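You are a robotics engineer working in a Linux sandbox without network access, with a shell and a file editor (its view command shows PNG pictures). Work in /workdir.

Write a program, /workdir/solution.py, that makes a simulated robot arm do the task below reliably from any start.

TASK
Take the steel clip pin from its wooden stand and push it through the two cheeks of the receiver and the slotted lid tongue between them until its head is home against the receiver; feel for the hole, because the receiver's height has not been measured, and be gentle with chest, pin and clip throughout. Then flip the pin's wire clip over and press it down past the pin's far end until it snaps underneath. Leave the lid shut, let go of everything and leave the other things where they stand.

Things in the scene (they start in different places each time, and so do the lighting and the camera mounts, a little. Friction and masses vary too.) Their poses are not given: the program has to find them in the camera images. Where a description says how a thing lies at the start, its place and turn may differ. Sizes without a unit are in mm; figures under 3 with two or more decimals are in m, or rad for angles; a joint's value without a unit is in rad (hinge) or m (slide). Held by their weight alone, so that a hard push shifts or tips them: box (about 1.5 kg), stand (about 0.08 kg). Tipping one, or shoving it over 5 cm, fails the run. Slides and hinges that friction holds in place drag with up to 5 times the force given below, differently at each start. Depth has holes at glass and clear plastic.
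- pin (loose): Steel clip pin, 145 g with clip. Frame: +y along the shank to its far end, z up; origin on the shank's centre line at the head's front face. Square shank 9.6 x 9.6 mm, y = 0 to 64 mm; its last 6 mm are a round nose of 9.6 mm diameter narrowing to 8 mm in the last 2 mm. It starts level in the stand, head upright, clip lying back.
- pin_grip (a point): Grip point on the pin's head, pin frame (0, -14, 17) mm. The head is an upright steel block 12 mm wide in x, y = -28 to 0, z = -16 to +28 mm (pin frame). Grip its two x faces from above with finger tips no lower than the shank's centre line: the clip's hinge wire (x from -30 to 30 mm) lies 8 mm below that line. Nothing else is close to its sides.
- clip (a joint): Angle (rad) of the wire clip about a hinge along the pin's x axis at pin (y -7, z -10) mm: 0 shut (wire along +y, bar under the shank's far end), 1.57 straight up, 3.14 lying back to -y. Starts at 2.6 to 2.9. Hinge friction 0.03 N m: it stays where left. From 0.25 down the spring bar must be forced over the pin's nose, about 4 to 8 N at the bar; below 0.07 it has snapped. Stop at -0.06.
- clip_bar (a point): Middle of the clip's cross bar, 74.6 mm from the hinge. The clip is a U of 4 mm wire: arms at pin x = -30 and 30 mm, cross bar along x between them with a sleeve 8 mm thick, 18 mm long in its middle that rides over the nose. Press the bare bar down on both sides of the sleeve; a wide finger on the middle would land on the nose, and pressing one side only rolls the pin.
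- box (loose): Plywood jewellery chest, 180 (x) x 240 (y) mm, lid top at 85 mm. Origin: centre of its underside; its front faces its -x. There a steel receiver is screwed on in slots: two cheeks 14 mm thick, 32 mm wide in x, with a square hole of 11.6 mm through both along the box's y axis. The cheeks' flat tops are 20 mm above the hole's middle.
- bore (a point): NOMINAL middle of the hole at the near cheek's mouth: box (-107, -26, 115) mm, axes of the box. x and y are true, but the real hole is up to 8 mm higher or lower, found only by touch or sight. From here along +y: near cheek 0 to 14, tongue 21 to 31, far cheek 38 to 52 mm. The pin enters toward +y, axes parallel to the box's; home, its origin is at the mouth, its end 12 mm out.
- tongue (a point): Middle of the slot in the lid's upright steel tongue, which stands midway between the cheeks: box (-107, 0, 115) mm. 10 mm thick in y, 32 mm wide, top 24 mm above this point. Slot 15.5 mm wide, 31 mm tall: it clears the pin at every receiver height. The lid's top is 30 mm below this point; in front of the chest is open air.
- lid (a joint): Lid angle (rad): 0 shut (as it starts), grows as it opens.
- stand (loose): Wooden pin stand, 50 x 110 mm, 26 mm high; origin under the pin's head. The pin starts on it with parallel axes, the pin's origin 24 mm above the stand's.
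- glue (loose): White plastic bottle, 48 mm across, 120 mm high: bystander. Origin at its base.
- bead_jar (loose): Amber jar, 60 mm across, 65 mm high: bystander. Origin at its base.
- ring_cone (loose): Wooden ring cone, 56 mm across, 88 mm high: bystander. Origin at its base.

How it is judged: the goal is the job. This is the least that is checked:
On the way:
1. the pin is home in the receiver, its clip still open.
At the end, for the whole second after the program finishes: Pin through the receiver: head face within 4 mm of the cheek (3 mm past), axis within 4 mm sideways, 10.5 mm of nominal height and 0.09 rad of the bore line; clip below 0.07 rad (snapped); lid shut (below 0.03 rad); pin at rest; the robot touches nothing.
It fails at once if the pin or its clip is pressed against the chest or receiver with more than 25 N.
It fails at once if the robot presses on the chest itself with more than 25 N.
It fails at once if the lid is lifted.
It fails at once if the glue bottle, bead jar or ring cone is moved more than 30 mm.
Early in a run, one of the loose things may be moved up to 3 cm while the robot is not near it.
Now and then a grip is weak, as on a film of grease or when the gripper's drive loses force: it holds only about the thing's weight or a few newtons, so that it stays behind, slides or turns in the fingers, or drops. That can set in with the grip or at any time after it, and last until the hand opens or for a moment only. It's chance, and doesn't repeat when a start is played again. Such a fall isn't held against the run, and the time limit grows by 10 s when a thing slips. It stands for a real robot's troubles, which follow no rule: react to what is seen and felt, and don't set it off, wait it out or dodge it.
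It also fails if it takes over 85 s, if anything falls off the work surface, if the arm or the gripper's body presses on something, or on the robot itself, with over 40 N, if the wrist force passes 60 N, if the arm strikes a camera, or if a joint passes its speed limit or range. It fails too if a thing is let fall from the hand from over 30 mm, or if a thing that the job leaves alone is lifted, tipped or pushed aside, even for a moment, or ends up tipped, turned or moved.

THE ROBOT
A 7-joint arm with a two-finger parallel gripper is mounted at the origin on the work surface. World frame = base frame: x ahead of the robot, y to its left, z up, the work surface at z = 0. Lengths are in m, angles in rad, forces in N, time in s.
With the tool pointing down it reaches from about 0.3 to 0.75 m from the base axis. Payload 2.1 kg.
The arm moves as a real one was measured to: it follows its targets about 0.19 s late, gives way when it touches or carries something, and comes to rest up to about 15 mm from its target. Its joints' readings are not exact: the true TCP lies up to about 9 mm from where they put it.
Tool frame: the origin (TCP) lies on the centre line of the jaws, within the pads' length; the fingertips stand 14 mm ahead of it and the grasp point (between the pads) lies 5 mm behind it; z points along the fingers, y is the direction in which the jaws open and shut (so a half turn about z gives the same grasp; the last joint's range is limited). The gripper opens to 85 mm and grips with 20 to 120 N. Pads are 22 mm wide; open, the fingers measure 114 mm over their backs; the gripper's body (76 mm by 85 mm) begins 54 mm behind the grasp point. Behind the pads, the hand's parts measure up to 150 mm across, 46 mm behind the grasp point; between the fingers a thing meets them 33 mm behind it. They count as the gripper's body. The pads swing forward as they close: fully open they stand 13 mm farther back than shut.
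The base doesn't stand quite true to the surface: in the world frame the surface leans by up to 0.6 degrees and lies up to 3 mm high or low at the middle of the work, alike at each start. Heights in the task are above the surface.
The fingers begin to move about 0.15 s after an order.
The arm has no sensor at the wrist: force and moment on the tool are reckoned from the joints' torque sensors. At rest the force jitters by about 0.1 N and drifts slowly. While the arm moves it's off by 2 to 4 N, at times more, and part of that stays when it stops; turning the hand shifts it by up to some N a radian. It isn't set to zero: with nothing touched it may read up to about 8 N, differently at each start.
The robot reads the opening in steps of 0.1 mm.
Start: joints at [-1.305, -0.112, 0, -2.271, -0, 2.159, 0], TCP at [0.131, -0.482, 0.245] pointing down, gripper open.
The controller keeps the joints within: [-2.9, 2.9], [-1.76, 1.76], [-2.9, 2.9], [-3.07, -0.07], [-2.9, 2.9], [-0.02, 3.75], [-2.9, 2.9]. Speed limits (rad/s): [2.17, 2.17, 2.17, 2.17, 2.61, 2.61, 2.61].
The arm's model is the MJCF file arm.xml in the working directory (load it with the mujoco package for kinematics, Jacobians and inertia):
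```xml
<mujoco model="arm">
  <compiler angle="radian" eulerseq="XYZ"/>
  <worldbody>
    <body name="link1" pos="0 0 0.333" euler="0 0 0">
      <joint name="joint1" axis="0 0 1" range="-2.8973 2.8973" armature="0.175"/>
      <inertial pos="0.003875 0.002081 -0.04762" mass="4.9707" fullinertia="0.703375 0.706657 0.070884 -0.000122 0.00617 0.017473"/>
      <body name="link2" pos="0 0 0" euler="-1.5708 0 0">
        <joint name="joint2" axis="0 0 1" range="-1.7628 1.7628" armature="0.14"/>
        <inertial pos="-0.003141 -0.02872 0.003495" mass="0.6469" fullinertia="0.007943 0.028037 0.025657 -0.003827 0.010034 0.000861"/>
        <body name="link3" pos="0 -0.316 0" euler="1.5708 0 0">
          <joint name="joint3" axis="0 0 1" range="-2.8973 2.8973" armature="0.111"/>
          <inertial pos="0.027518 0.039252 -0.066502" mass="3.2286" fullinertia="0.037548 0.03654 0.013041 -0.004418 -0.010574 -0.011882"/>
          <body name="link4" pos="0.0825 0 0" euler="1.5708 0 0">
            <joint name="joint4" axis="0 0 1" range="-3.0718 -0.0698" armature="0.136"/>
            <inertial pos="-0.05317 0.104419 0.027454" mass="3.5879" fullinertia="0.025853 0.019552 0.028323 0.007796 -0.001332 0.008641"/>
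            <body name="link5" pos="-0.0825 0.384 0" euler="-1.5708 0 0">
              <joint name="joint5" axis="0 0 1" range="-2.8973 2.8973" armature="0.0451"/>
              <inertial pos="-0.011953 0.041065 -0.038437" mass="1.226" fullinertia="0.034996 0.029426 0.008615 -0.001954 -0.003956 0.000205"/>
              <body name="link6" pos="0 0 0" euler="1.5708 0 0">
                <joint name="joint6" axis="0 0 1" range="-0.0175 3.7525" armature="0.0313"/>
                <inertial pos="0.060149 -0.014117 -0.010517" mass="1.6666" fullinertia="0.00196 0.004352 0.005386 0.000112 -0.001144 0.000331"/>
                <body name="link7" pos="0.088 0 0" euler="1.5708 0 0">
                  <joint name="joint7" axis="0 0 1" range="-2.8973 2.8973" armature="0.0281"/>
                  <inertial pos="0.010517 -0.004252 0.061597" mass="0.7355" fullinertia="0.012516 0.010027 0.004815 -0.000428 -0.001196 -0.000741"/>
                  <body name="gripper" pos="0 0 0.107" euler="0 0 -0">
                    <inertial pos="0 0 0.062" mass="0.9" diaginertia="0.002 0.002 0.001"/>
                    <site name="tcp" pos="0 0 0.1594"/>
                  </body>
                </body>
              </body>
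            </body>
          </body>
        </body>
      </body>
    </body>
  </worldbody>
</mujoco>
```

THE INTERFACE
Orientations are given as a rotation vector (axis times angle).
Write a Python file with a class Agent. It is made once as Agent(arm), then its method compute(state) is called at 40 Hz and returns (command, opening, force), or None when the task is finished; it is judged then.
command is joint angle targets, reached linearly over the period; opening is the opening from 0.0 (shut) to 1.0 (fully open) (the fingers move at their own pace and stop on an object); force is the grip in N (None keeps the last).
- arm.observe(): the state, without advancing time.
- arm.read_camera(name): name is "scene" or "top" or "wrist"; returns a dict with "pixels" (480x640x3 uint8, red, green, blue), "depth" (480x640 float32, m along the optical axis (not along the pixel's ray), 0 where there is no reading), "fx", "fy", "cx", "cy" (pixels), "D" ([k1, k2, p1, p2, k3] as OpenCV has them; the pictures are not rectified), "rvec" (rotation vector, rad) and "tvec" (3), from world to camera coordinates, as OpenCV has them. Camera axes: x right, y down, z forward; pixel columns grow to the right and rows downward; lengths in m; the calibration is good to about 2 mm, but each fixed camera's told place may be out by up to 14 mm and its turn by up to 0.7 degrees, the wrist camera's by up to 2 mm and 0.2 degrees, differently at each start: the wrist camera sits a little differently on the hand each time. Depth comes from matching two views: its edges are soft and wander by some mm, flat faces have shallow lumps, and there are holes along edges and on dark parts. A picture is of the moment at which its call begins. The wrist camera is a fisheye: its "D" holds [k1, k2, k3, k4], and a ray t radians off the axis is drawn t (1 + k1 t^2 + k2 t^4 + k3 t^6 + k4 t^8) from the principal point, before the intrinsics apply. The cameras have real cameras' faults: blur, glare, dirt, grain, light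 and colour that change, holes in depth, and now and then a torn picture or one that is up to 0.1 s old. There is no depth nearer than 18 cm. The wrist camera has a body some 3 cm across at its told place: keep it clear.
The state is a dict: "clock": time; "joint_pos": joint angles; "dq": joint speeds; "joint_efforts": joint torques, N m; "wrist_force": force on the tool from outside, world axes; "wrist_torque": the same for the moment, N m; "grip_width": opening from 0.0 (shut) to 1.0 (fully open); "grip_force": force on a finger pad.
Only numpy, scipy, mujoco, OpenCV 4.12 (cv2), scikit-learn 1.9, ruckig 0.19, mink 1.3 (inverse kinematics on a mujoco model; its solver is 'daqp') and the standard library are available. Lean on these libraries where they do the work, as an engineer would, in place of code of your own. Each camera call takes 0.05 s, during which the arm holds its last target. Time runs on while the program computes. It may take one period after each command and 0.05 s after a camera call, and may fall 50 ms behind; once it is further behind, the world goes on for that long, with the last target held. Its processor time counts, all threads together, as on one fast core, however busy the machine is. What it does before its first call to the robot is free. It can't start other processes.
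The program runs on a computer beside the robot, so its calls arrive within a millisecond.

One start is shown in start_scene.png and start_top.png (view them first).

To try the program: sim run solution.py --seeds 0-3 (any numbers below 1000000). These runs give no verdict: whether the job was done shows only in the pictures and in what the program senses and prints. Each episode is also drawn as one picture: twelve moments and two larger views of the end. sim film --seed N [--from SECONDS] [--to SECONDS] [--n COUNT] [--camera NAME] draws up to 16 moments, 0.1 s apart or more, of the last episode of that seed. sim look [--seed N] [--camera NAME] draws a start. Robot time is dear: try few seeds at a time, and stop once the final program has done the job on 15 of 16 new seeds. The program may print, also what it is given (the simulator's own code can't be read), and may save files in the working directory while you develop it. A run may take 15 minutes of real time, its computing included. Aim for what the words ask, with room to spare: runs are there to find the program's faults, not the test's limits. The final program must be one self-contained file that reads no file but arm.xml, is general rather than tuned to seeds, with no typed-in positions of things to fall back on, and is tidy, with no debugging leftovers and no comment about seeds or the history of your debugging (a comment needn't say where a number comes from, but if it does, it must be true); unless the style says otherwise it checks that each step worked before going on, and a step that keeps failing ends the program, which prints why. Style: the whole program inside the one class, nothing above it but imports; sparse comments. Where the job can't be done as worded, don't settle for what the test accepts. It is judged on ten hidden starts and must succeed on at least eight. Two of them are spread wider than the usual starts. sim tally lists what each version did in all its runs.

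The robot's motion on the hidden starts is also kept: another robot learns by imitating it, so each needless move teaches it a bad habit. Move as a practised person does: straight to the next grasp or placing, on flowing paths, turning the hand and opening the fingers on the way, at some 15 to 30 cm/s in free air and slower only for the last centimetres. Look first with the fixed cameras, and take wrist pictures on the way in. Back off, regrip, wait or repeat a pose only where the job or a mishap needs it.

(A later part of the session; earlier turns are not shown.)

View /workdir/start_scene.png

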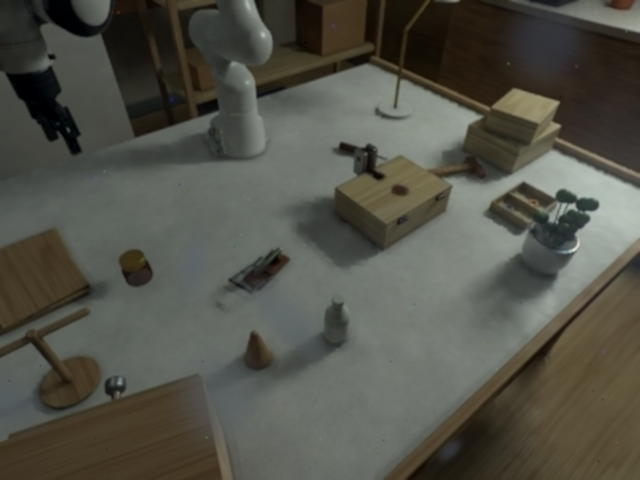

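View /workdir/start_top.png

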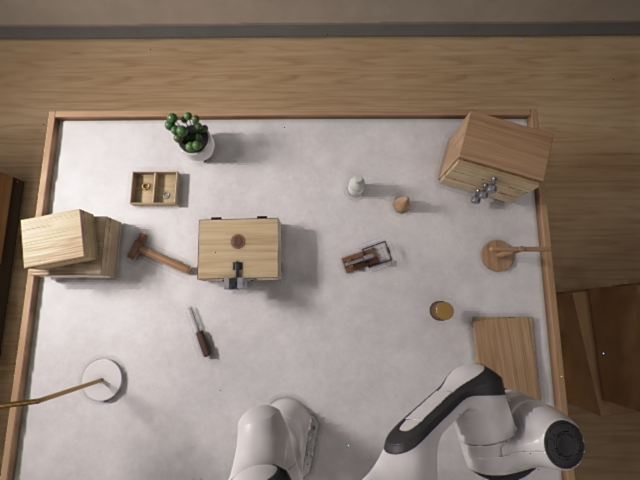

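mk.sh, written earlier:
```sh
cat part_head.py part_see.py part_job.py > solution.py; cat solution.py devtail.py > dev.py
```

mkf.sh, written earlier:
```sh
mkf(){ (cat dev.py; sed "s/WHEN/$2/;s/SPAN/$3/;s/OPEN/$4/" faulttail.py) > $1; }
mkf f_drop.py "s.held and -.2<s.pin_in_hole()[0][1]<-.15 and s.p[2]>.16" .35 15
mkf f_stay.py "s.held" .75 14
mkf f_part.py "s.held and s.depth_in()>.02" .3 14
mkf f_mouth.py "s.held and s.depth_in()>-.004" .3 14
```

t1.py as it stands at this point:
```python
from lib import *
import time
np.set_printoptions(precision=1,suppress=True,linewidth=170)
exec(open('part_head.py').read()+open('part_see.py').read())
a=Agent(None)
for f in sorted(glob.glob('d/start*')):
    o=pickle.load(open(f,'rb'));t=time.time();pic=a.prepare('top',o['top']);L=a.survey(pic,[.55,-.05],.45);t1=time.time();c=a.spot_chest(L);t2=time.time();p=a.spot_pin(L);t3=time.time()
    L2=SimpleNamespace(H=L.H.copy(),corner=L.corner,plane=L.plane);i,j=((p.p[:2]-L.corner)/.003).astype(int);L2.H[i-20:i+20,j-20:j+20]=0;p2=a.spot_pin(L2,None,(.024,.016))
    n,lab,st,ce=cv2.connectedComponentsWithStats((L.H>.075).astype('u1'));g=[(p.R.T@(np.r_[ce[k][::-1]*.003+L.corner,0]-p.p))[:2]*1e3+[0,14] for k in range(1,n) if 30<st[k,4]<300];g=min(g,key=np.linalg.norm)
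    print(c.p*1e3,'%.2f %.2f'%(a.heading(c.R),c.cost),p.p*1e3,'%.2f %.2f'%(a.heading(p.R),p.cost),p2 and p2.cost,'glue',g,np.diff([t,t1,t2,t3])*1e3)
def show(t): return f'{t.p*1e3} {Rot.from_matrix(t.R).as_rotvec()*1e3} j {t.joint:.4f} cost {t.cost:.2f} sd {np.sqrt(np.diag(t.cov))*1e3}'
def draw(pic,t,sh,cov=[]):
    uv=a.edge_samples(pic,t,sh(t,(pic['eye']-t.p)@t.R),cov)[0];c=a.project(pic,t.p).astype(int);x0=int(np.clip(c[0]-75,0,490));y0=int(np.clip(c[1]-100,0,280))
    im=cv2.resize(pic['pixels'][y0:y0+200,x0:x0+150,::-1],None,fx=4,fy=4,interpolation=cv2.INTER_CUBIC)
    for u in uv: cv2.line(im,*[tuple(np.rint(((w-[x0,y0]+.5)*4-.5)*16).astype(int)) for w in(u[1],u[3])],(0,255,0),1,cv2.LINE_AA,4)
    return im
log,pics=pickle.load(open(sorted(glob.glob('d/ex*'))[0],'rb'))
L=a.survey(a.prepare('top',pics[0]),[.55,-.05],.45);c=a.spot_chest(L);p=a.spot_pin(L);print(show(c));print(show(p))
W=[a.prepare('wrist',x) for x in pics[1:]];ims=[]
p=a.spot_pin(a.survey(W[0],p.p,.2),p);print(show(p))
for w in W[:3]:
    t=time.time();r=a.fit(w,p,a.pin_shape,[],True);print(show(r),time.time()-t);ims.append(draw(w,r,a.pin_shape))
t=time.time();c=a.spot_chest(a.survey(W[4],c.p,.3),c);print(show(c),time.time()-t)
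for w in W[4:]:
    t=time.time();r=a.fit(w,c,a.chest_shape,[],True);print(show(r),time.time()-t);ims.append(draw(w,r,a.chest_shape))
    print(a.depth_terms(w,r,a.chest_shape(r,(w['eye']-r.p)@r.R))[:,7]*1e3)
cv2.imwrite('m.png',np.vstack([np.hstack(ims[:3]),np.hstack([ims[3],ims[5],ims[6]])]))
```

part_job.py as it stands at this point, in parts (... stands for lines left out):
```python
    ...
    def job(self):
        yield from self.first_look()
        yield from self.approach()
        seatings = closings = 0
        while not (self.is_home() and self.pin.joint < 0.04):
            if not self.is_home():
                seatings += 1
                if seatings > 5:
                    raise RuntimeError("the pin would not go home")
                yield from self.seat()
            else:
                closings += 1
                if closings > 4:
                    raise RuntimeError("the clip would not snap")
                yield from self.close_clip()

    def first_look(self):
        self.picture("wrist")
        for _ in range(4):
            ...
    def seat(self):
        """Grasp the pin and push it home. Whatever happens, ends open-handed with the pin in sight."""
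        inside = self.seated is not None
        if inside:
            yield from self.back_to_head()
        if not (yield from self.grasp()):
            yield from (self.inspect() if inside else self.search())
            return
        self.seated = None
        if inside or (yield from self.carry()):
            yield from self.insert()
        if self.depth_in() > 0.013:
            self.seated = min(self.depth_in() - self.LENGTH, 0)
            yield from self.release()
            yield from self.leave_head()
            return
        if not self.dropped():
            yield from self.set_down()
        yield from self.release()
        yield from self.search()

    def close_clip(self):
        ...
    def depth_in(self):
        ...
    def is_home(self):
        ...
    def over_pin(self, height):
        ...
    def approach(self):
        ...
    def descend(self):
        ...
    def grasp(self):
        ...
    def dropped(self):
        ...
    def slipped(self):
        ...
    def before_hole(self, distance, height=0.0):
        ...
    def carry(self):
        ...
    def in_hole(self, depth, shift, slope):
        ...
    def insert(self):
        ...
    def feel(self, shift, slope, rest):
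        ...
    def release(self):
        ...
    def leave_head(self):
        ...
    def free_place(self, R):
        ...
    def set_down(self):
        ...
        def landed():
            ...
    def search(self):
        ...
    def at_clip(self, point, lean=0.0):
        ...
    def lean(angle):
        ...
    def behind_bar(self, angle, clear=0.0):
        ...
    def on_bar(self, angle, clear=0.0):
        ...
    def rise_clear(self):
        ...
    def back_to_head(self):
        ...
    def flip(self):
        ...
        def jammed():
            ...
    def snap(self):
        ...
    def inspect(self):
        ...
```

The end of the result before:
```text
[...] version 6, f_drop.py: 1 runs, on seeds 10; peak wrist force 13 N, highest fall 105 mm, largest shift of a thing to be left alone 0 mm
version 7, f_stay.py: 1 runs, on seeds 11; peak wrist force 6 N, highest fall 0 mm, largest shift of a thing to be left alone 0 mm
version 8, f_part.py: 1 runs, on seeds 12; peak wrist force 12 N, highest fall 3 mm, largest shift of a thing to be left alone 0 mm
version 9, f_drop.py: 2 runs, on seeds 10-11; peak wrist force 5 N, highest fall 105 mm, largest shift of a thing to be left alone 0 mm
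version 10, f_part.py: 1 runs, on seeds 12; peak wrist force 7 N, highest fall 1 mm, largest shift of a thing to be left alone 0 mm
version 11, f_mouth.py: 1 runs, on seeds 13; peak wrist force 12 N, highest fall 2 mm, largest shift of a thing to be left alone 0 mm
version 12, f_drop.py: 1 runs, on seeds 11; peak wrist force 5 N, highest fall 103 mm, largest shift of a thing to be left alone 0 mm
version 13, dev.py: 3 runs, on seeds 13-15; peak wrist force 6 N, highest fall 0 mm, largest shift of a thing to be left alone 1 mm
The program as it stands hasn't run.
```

```bash
cd /workdir && sed -n 338,428p solution.py; grep -n "within\|def prepare\|self.prepare" solution.py; python an.py 40614774662 12 21
```

```text
            lid = cv2.morphologyEx(lid, cv2.MORPH_CLOSE, np.ones((5, 5), np.uint8))
            _, _, stats, middles = cv2.connectedComponentsWithStats(lid)
            miss = np.abs(stats[:, cv2.CC_STAT_AREA] * self.CELL ** 2 - 0.18 * 0.24)
            tries = [self.match(land, template, self.grid(middles[i][::-1] * self.CELL + land.corner, 0.012),
                                np.arange(-np.pi, np.pi, 0.035), 0.05) for i in np.flatnonzero(miss < 0.015)]
        else:
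            yaws = self.heading(guess.R) + np.arange(-0.15, 0.16, 0.03)
            tries = [self.match(land, template, self.grid(guess.p - guess.R @ self.BORE, 0.054), yaws, 0.05)]
        cost, p, R = min(tries, key=lambda found: found[0], default=(1, None, None))
        if cost > 0.45:
            return None
        return self.thing(p + R @ self.BORE, R, 0.0, [0.004] * 3 + [0.006, 0.006, 0.03, 0.005], cost)

    def spot_pin(self, land, guess=None, rests=((0, 24),)):
        """Find the upright pin. Each rest is a floor's height and that of the pin's axis above it, in mm."""
        own = [(x, y, 26) for x in (-2, 2) for y in (-25, -20, -14, -8, -3)] + [(0, y, 4) for y in (4, 7, 14, 22, 30, 38, 46, 54, 60)]
        beside = [(x, y) for x in (-17, 17) for y in (-24, -14, 10, 22, 34)]
        outside = [(x, y) for x in (-40, 40) for y in (0, 25, 50)] + [(0, -44), (0, -54), (0, 70), (0, 78), (-12, -48), (12, -48)]
        proud = land.H - cv2.blur(np.maximum(land.H, 0), (13, 13)) > 0.012
        highest = cv2.dilate(land.H, np.ones((7, 7), np.uint8))
        tries = []
        for floor, axis in rests:
            z = floor + axis
            centres = np.argwhere(proud & (land.H > (z + 10) / 1000) & (highest < (z + 44) / 1000)) * self.CELL + land.corner
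            yaws = np.arange(-np.pi, np.pi, 0.06)
            if guess is not None:
                centres = centres[np.linalg.norm(centres - guess.p[:2], axis=1) < 0.085]
                yaws = self.heading(guess.R) + np.arange(-0.4, 0.41, 0.04)
            if len(centres):
                template = np.array([(x, y, z + h) for x, y, h in own] + [(x, y, z - 16) for x, y in beside]
                                    + [(x, y, floor) for x, y in outside]) / 1000 + [0, 0.014, 0]
                cost, p, R = self.match(land, template, centres, yaws, 0.016)
                tries.append((cost, p + R @ [0, 0.014, z / 1000], R))
        cost, p, R = min(tries, key=lambda found: found[0], default=(1, None, None))
        if cost > 0.4:
            return None
        return self.thing(p, R, 2.75, [0.003] * 3 + [0.005, 0.005, 0.06, 0.12], cost)

    # ---- fitting the known shapes to a wrist picture ----

    @staticmethod
    def thing(p, R, joint, spread, cost=0.0):
        """A pose, one inner freedom (clip angle or receiver height) and their covariance."""
        return SimpleNamespace(p=p, R=R, joint=joint, cov=np.diag(np.square(spread)), cost=cost,
                               seen_at=None, seen_from=None)

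    @staticmethod
    def shifted(thing, d):
        new = copy(thing)
        new.p, new.R, new.joint = thing.p + d[:3], cv2.Rodrigues(d[3:6])[0] @ thing.R, thing.joint + d[6]
        return new

    @staticmethod
    def loosened(thing, spread):
        loose = copy(thing)
        loose.cov = thing.cov + np.diag(np.square(spread))
        return loose

    @staticmethod
    def block_edges(lo, hi, eye):
        seen = np.array([lo - eye, eye - hi]) / np.linalg.norm(eye - (lo + hi) / 2)
        edges = []
        for k in range(3):
            i, j = (k + 1) % 3, (k + 2) % 3
            for si in (0, 1):
                for sj in (0, 1):
                    less, more = sorted((seen[si, i], seen[sj, j]))
                    if more > 0 and not 0 < less < 0.12 and (less > 0 or more > 0.02):
                        a = lo.copy()
                        a[i], a[j] = (lo, hi)[si][i], (lo, hi)[sj][j]
                        b = a.copy()
                        b[k] = hi[k]
                        edges.append((a, b))
        return edges

    def pin_shape(self, pin, eye):
        """Edges (ends, moves with the joint, kind), solid blocks and flat tops, in the pin's frame."""
        head = np.array([[-6, -28, -16], [6, 0, 28]]) / 1000
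        shank = np.array([[-4.8, 0, -4.8], [4.8, 58, 4.8]]) / 1000
        edges = [(a, b, 0, self.STEP) for block in (head, shank) for a, b in self.block_edges(*block, eye)
                 if max(a[2], b[2]) > -0.01]
        edges.append((np.array([-0.003, 0.064, 0.002]), np.array([0.003, 0.064, 0.002]), 0, self.STEP))
        bar, x = self.bar(pin.joint), np.array([0.001, 0, 0])
        inset = 0.04 * (bar - self.HINGE)
        wires = [(bar - 8 * x, bar + 8 * x, 0.004, self.WIRE)]
        for out in (x, -x):
            wires += [(self.HINGE + 8 * out, self.HINGE + 29 * out, 0.002, self.STEP),
                      (self.HINGE + inset + 30 * out, bar - inset + 30 * out, 0.002, self.WIRE),
                      (bar + 11 * out, bar + 27 * out, 0.002, self.WIRE)]
        for a, b, radius, kind in wires:
            side = np.cross(b - a, eye - a)
198:    def go(self, goal, speed, within=0.0, look=(), every=0.3, stop=None):
206:            if left <= within:
246:        return self.prepare(name, self.arm.read_camera(name), self.state)
248:    def prepare(self, name, pic, state):
987:        raise RuntimeError("the pin is not to be found upright and within the wrist's range")
33 13.45 close_clip/f ches [459.3  76.8 117.4] [  -8.5    1.7 -215.3] j 0.2 c 0.13 sd [0.1 0.2 0.4 1.9 1.9 2.3 0.7] hole z 117.6
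34 13.93 close_clip/f ches [461.2  75.8 118.4] [  -9.1    1.7 -218.1] j 0.4 c 0.10 sd [0.2 0.2 0.4 1.9 2.  2.1 0.6] hole z 118.9
35 14.80 close_clip/f ches [462.5  76.  119.5] [  -9.4    0.6 -218.5] j 0.1 c 0.14 sd [0.2 0.3 0.4 2.1 2.1 2.2 0.8] hole z 119.5
35 14.80 close_clip/f pin_ [462.7  77.1 118.8] [   8.8  -39.5 -218.6] j 836.2 c 0.13 sd [ 0.2  0.3  0.4 10.9  9.5  6.1  8.9]
36 15.30 close_clip/s ches [462.7  75.7 119.5] [  -9.7   -0.  -219.4] j 0.2 c 0.19 sd [0.1 0.2 0.4 2.  1.9 1.9 0.5] hole z 119.8
37 18.70 close_clip/i ches [463.5  75.4 120.2] [  -9.4   -2.1 -217.4] j 0.8 c 0.04 sd [0.1 0.2 0.4 2.2 2.  2.1 0.4] hole z 121.0
37 18.70 close_clip/i pin_ [463.3  75.4 120.3] [  14.8   -7.3 -220.3] j -39.7 c 0.12 sd [ 0.3  0.3  0.4  8.8 13.1  4.8 11.9]
```

```bash
cd /workdir && python - <<'E'
import re
h=open('part_head.py').read()
h=h.replace("speed, within=0.0, look=()","speed, look=()").replace("if left <= within:","if left <= 0:")
open('part_head.py','w').write(h)
j=open('part_job.py').read()
j=j.replace("""                yield from self.close_clip()

    def first_look""","""                yield from self.close_clip()
        print(f"Done after {self.state['clock']:.1f} s, {seatings} grasp(s) and {closings} pass(es) at the clip: "
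              f"head {-1000 * self.seated:.1f} mm from the cheek, clip at {self.pin.joint:.2f} rad")

    def first_look""")
j=j.replace("""            yield from self.insert()
        if self.depth_in() > 0.013:""","""            yield from self.insert()
        if self.grip.slips or self.slipped():
            print("The pin slipped in the fingers" + ("" if self.slipped() else ", by little enough to go on"))
        if self.depth_in() > 0.013:""")
j=j.replace("{-1000 * self.seated:.1f}","{1000 * abs(self.seated):.1f}")
open('part_job.py','w').write(j)
E
sh mk.sh; sh mkf.sh; sim run f_mouth.py --seeds 13
```

```text
seed 13: ran (41.38 s, 0.17 s of it while the program computed)
  peaks (forces smoothed over 0.04 s; joint_speed as a share of its limit): {'wrist_N': 10.05, 'joint_speed': 0.47}
  printed:
    fault at 7.8
    The pin slipped in the fingers, by little enough to go on
    Done after 39.9 s, 2 grasp(s) and 1 pass(es) at the clip: head 0.0 mm from the cheek, clip at -0.05 rad
    d/r_43917702080.pkl  first_look@0.0 approach@0.1 approach/descend@1.9 seat/grasp@2.5 seat/carry@3.9 seat/insert@7.2 seat/insert/feel@8.4 seat/set_down@19.5 seat/release@22.1 seat/search@22.6 seat/search/descend@23.6 seat/grasp@24.2 seat/carry@25.6 seat/insert@28.1 seat/release@31.5 seat/leave_head@31.9 close_clip/flip@32.1 close_clip/snap@35.9 close_clip/inspect@39.1 @39.9
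    end: pin [-0.3  0.2 -0. ] [31.1  5.5 -9.1] clip -0.052 cost 0.08 dz -6.7 | at home [array([-0.5,  0.1, -1.2])] slips 2 misses 1 mingrip 0 worst cost {'pin_shape': 0.26, 'chest_shape': 0.18}
seed 13 drawn, picture: /workdir/pics/film_40_13.png
1 run
```

```bash
cd /workdir && python - <<'E'
j=open('part_job.py').read()
j=j.replace("""print("The pin slipped in the fingers" + ("" if self.slipped() else ", by little enough to go on"))""","""print("The pin slipped in the fingers")""")
open('part_job.py','w').write(j)
E
sh mk.sh; sim run solution.py --seeds 100-103
```

```text
seed 100: ran (20.5 s, 0.05 s of it while the program computed)
  peaks (forces smoothed over 0.04 s; joint_speed as a share of its limit): {'wrist_N': 4.9, 'joint_speed': 0.54}
  printed:
    Done after 19.2 s, 1 grasp(s) and 1 pass(es) at the clip: head 0.1 mm from the cheek, clip at -0.08 rad
seed 101: ran (20.8 s)
  peaks (forces smoothed over 0.04 s; joint_speed as a share of its limit): {'wrist_N': 5.45, 'joint_speed': 0.41}
  printed:
    Done after 19.5 s, 1 grasp(s) and 1 pass(es) at the clip: head 0.0 mm from the cheek, clip at -0.05 rad
seed 102: ran (20.7 s)
  peaks (forces smoothed over 0.04 s; joint_speed as a share of its limit): {'wrist_N': 4.83, 'joint_speed': 0.52}
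  printed:
    Done after 19.4 s, 1 grasp(s) and 1 pass(es) at the clip: head 0.0 mm from the cheek, clip at -0.08 rad
seed 103: ran (21.95 s, 0.05 s of it while the program computed)
  peaks (forces smoothed over 0.04 s; joint_speed as a share of its limit): {'wrist_N': 6.02, 'joint_speed': 0.36}
  printed:
    Done after 20.6 s, 1 grasp(s) and 1 pass(es) at the clip: head 0.0 mm from the cheek, clip at -0.07 rad
seed 100 drawn, picture: /workdir/pics/film_44_100.png
seed 101 drawn, picture: /workdir/pics/film_44_101.png
seed 102 drawn, picture: /workdir/pics/film_44_102.png
seed 103 drawn, picture: /workdir/pics/film_44_103.png
4 run
```

View /workdir/pics/film_44_100.png

View /workdir/pics/film_44_103.png

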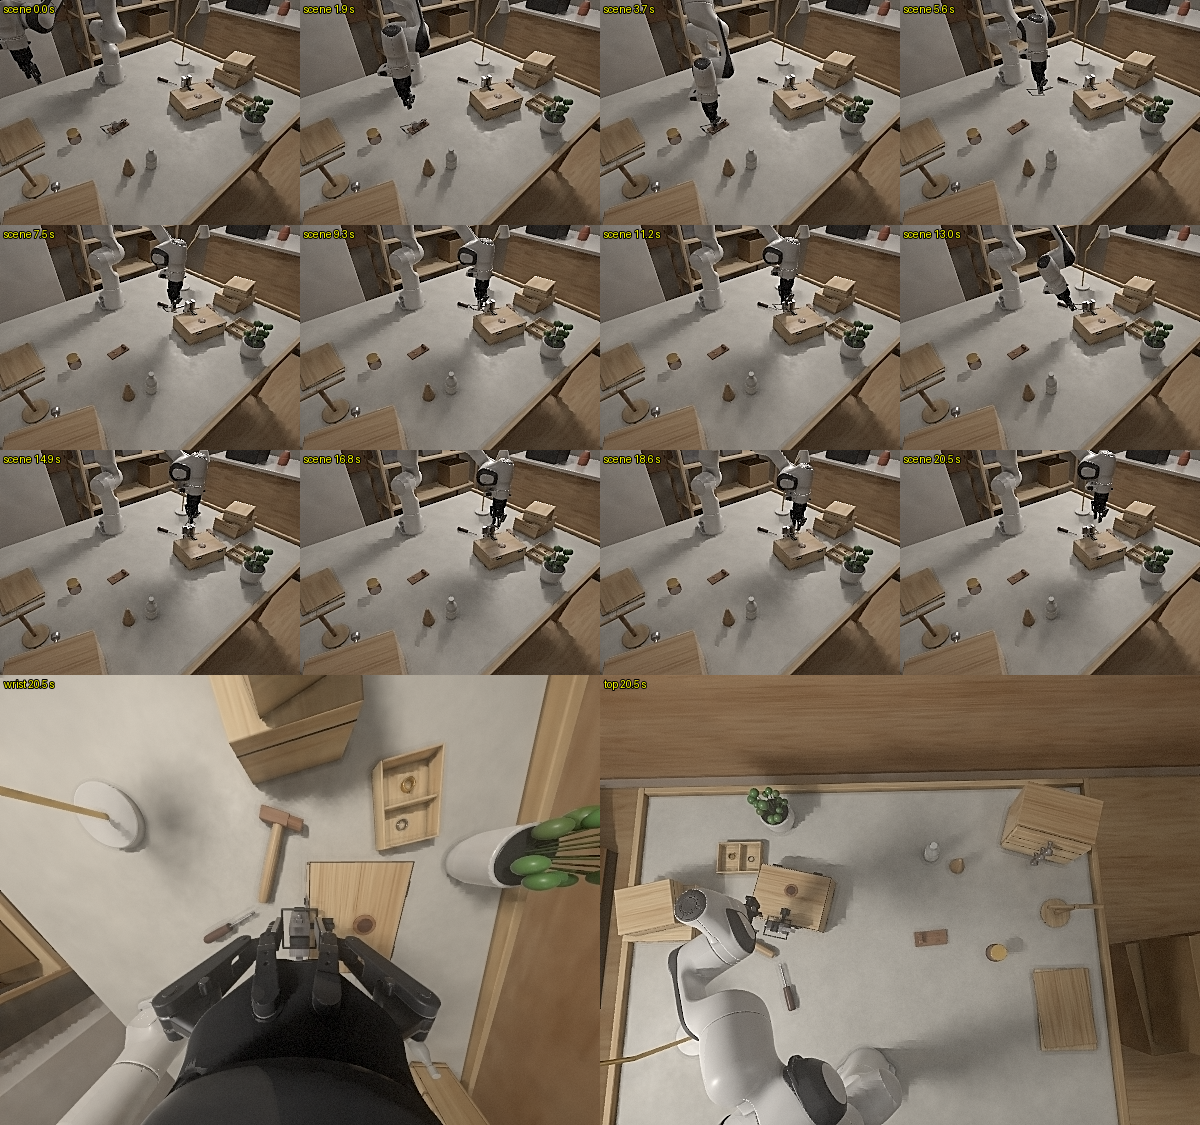

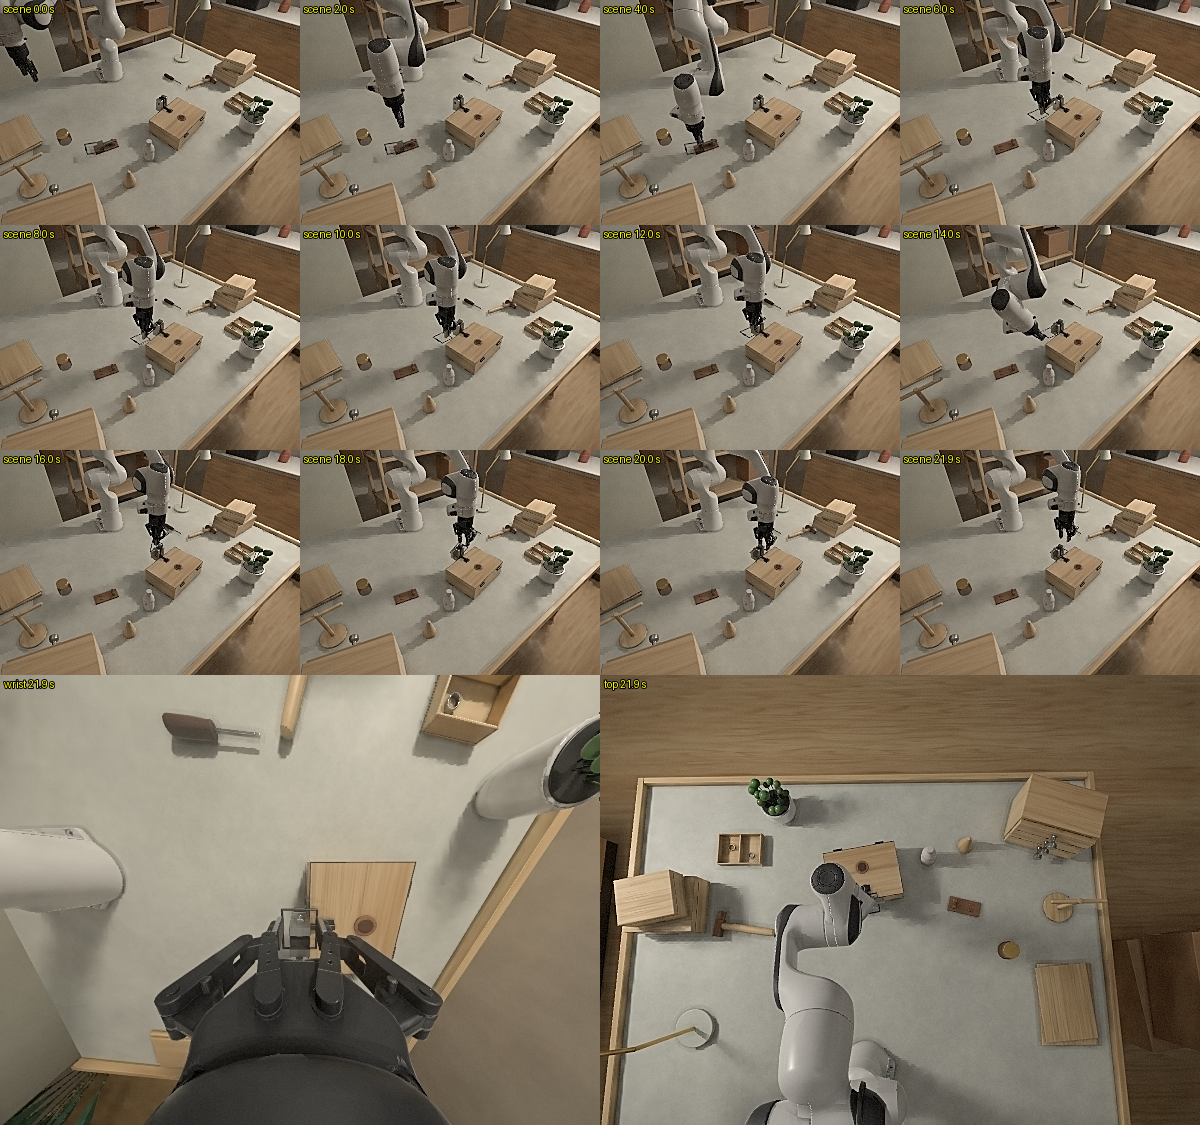

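```bash
cd /workdir && sim run solution.py --seeds 104-109
```

```text
seed 104: ran (20.85 s)
  peaks (forces smoothed over 0.04 s; joint_speed as a share of its limit): {'wrist_N': 5.44, 'joint_speed': 0.53}
  printed:
    Done after 19.6 s, 1 grasp(s) and 1 pass(es) at the clip: head 0.0 mm from the cheek, clip at -0.05 rad
seed 105: ran (20.32 s)
  peaks (forces smoothed over 0.04 s; joint_speed as a share of its limit): {'wrist_N': 5.58, 'joint_speed': 0.49}
  printed:
    Done after 19.0 s, 1 grasp(s) and 1 pass(es) at the clip: head 0.0 mm from the cheek, clip at -0.06 rad
seed 106: ran (23.55 s)
  peaks (forces smoothed over 0.04 s; joint_speed as a share of its limit): {'wrist_N': 5.67, 'joint_speed': 0.39}
  printed:
    The pin slipped in the fingers
    The pin slipped in the fingers
    Done after 22.2 s, 2 grasp(s) and 1 pass(es) at the clip: head 0.0 mm from the cheek, clip at -0.05 rad
seed 107: ran (19.35 s)
  peaks (forces smoothed over 0.04 s; joint_speed as a share of its limit): {'wrist_N': 5.49, 'joint_speed': 0.39}
  printed:
    Done after 18.1 s, 1 grasp(s) and 1 pass(es) at the clip: head 0.0 mm from the cheek, clip at -0.06 rad
seed 108: ran (19.72 s)
  peaks (forces smoothed over 0.04 s; joint_speed as a share of its limit): {'wrist_N': 5.72, 'joint_speed': 0.5}
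  printed:
    Done after 18.4 s, 1 grasp(s) and 1 pass(es) at the clip: head 0.0 mm from the cheek, clip at -0.08 rad
seed 109: ran (20.32 s)
  peaks (forces smoothed over 0.04 s; joint_speed as a share of its limit): {'wrist_N': 5.88, 'joint_speed': 0.54}
  printed:
    Done after 19.0 s, 1 grasp(s) and 1 pass(es) at the clip: head 0.0 mm from the cheek, clip at -0.07 rad
seed 104 drawn, picture: /workdir/pics/film_50_104.png
seed 105 drawn, picture: /workdir/pics/film_50_105.png
seed 106 drawn, picture: /workdir/pics/film_50_106.png
seed 107 drawn, picture: /workdir/pics/film_50_107.png
seed 108 drawn, picture: /workdir/pics/film_50_108.png
seed 109 drawn, picture: /workdir/pics/film_50_109.png
6 run
```

View /workdir/pics/film_50_106.png

```bash
cd /workdir && sim film --seed 106 --from 2.8 --to 10.3 --n 16 --camera wrist; sim run solution.py --seeds 110-115
```

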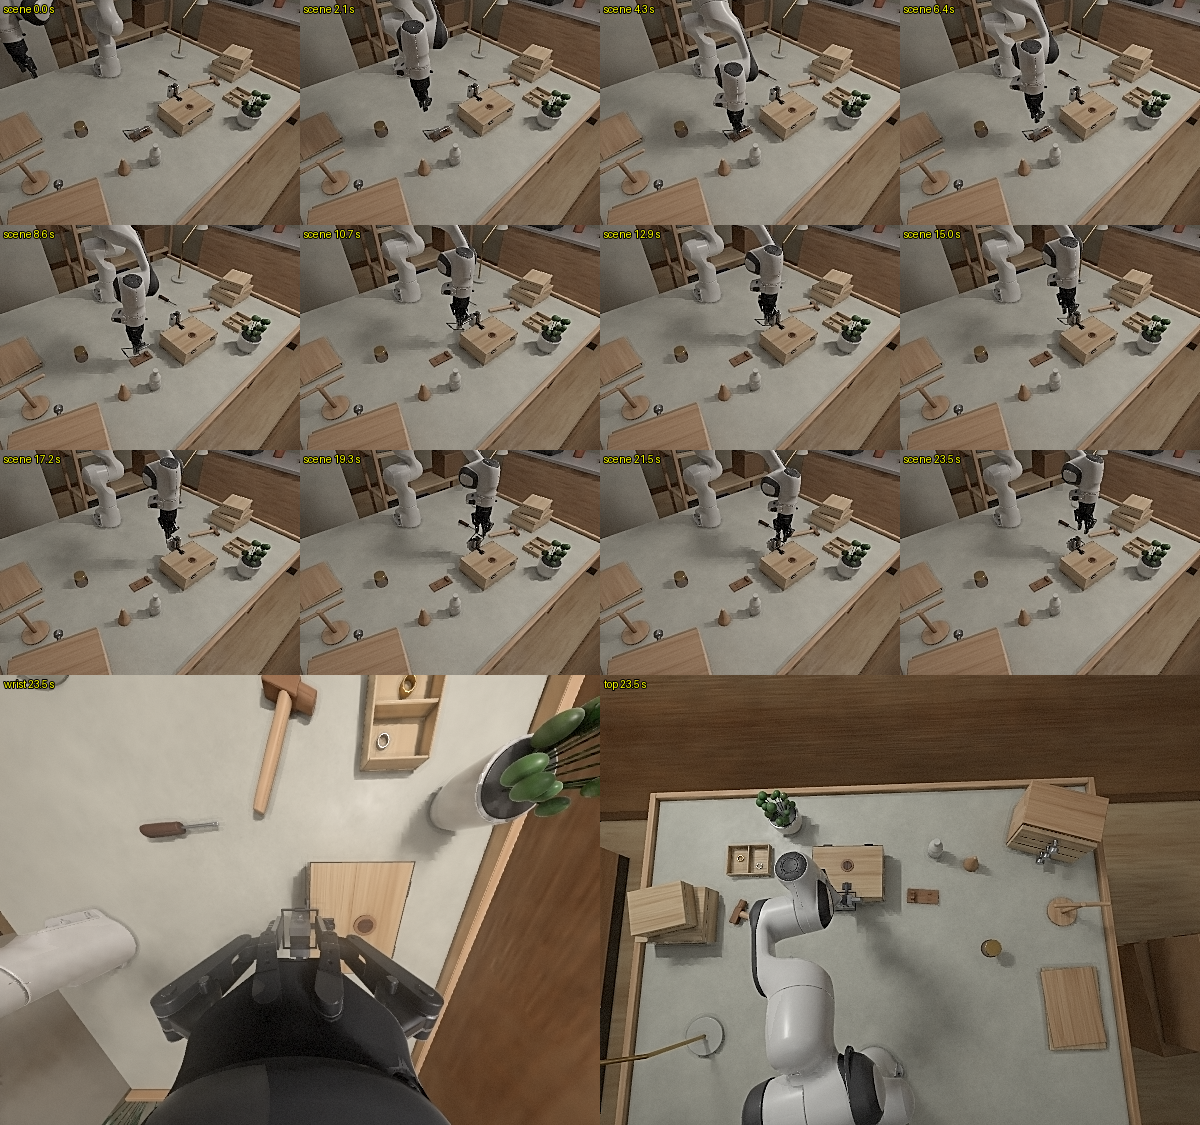

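```text
picture: /workdir/pics/part_1_106.png
seed 110: ran (20.55 s)
  peaks (forces smoothed over 0.04 s; joint_speed as a share of its limit): {'wrist_N': 6.14, 'joint_speed': 0.49}
  printed:
    Done after 19.2 s, 1 grasp(s) and 1 pass(es) at the clip: head 0.0 mm from the cheek, clip at -0.04 rad
seed 111: ran (20.02 s)
  peaks (forces smoothed over 0.04 s; joint_speed as a share of its limit): {'wrist_N': 4.71, 'joint_speed': 0.51}
  printed:
    Done after 18.7 s, 1 grasp(s) and 1 pass(es) at the clip: head 0.0 mm from the cheek, clip at -0.08 rad
seed 112: ran (20.72 s, 0.05 s of it while the program computed)
  peaks (forces smoothed over 0.04 s; joint_speed as a share of its limit): {'wrist_N': 5.78, 'joint_speed': 0.54}
  printed:
    Done after 19.4 s, 1 grasp(s) and 1 pass(es) at the clip: head 0.0 mm from the cheek, clip at -0.04 rad
seed 113: ran (20.07 s, 0.05 s of it while the program computed)
  peaks (forces smoothed over 0.04 s; joint_speed as a share of its limit): {'wrist_N': 5.92, 'joint_speed': 0.44}
  printed:
    Done after 18.8 s, 1 grasp(s) and 1 pass(es) at the clip: head 0.0 mm from the cheek, clip at -0.06 rad
seed 114: ran (19.67 s)
  peaks (forces smoothed over 0.04 s; joint_speed as a share of its limit): {'wrist_N': 5.52, 'joint_speed': 0.33}
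  printed:
    Done after 18.4 s, 1 grasp(s) and 1 pass(es) at the clip: head 0.0 mm from the cheek, clip at -0.08 rad
seed 115: ran (19.9 s, 0.05 s of it while the program computed)
  peaks (forces smoothed over 0.04 s; joint_speed as a share of its limit): {'wrist_N': 5.07, 'joint_speed': 0.48}
  printed:
    Done after 18.6 s, 1 grasp(s) and 1 pass(es) at the clip: head 0.3 mm from the cheek, clip at -0.08 rad
seed 110 drawn, picture: /workdir/pics/film_56_110.png
seed 111 drawn, picture: /workdir/pics/film_56_111.png
seed 112 drawn, picture: /workdir/pics/film_56_112.png
seed 113 drawn, picture: /workdir/pics/film_56_113.png
seed 114 drawn, picture: /workdir/pics/film_56_114.png
seed 115 drawn, picture: /workdir/pics/film_56_115.png
6 run
```

```bash
cd /workdir && python - <<'E'
import cv2,glob,numpy as np
t=[]
for s in range(100,116):
    im=cv2.imread(glob.glob(f'pics/film_*_{s}.png')[0])
    c=cv2.resize(im[885:975,255:345],None,fx=3.3,fy=3.3,interpolation=cv2.INTER_CUBIC)
    cv2.putText(c,str(s),(4,20),0,.7,(0,255,255),2);t.append(c)
cv2.imwrite('ends.png',np.vstack([np.hstack(t[i:i+4]) for i in range(0,16,4)]))
E
sim tally | tail -4; grep -n "^[^ ]" solution.py; grep -n "#" solution.py; python -m pyflakes solution.py 2>&1 | head
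```

View /workdir/ends.png

View /workdir/pics/part_1_106.png

```text
version 12, f_drop.py: 1 runs, on seeds 11; peak wrist force 5 N, highest fall 103 mm, largest shift of a thing to be left alone 0 mm
version 13, dev.py: 3 runs, on seeds 13-15; peak wrist force 6 N, highest fall 0 mm, largest shift of a thing to be left alone 1 mm
version 14, f_mouth.py: 1 runs, on seeds 13; peak wrist force 10 N, highest fall 2 mm, largest shift of a thing to be left alone 0 mm
version 15, solution.py as it stands: 16 runs, on seeds 100-115; peak wrist force 6 N, highest fall 1 mm, largest shift of a thing to be left alone 1 mm
1:from collections import deque
2:from copy import copy
3:from types import SimpleNamespace
5:import cv2
6:import mujoco
7:import numpy as np
8:from scipy.spatial.transform import Rotation
11:class Agent:
23:    # Kinds of edge: between two faces, a thin dark line, the dark rim of a wire.
25:    # Tool axes in the pin's frame: fingers down, jaws along x, camera over the shank.
27:    # The arm's own impedance and friction, fitted to its logged motion.
79:    # ---- geometry ----
133:    # ---- the arm ----
243:    # ---- pictures ----
253:            # A late picture comes with its own camera pose, so the hand's pose is taken from that.
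376:    # ---- fitting the known shapes to a wrist picture ----
591:            # One poor picture, perhaps torn, is not enough to overturn a good estimate.
651:            # The heavy head sags as far as the hole's play allows.
675:    # ---- the job ----
743:    # ---- taking the pin ----
830:    # ---- pushing it home ----
924:    # ---- mishaps ----
993:    # ---- the clip ----
1040:        # Nearly shut, the fingers can dip below the lid's level in front of the chest.
1052:        # The sweep ends with the fingertips still above the tongue.
```

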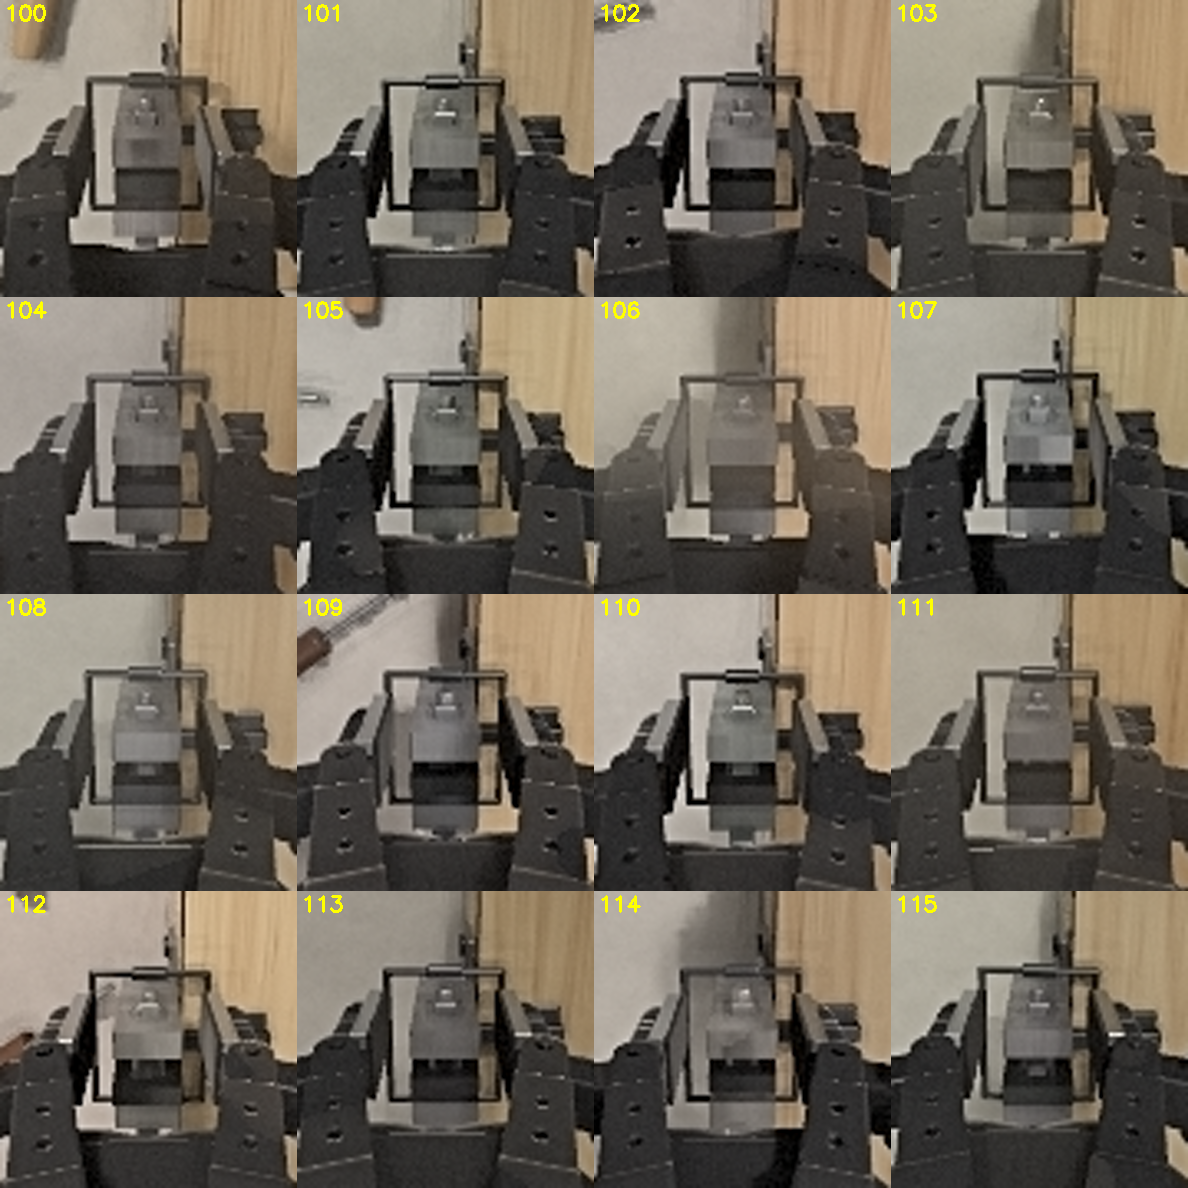

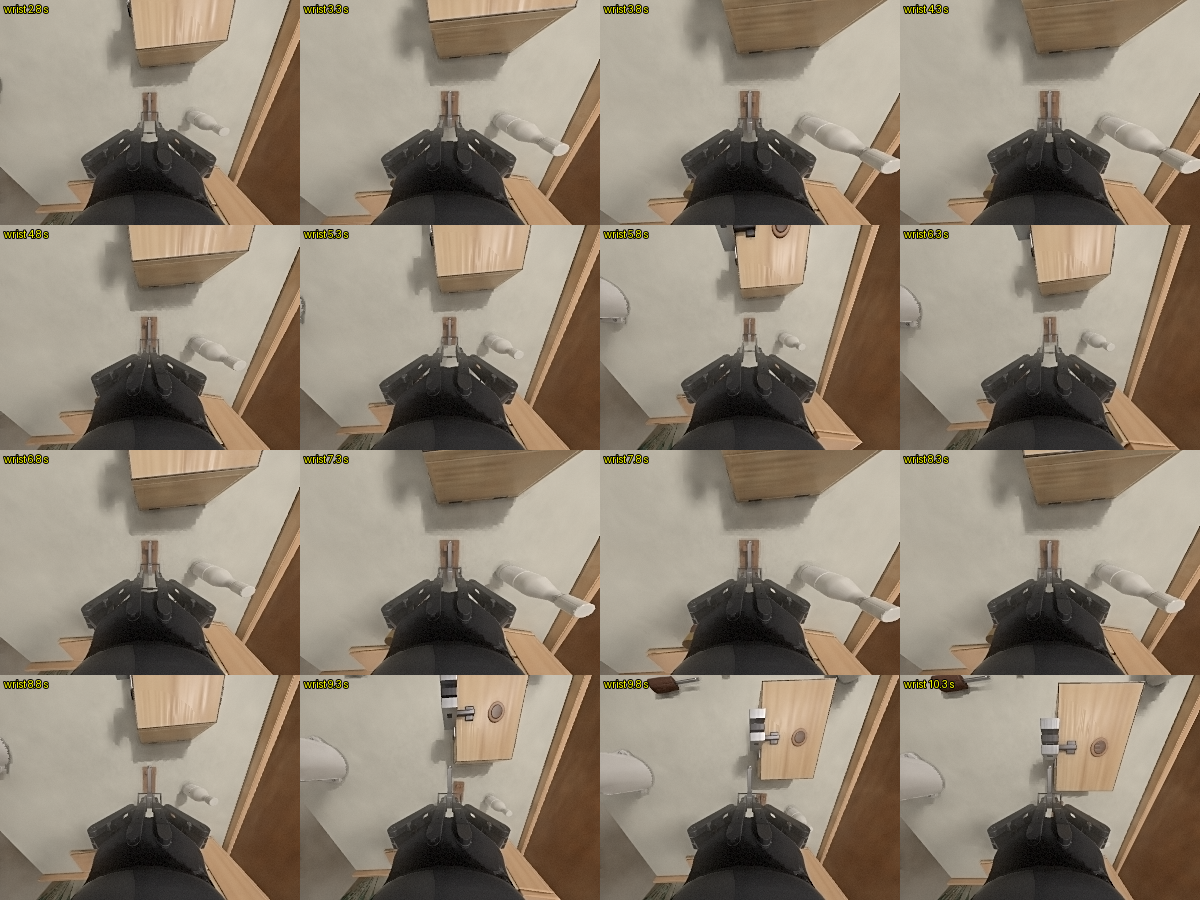

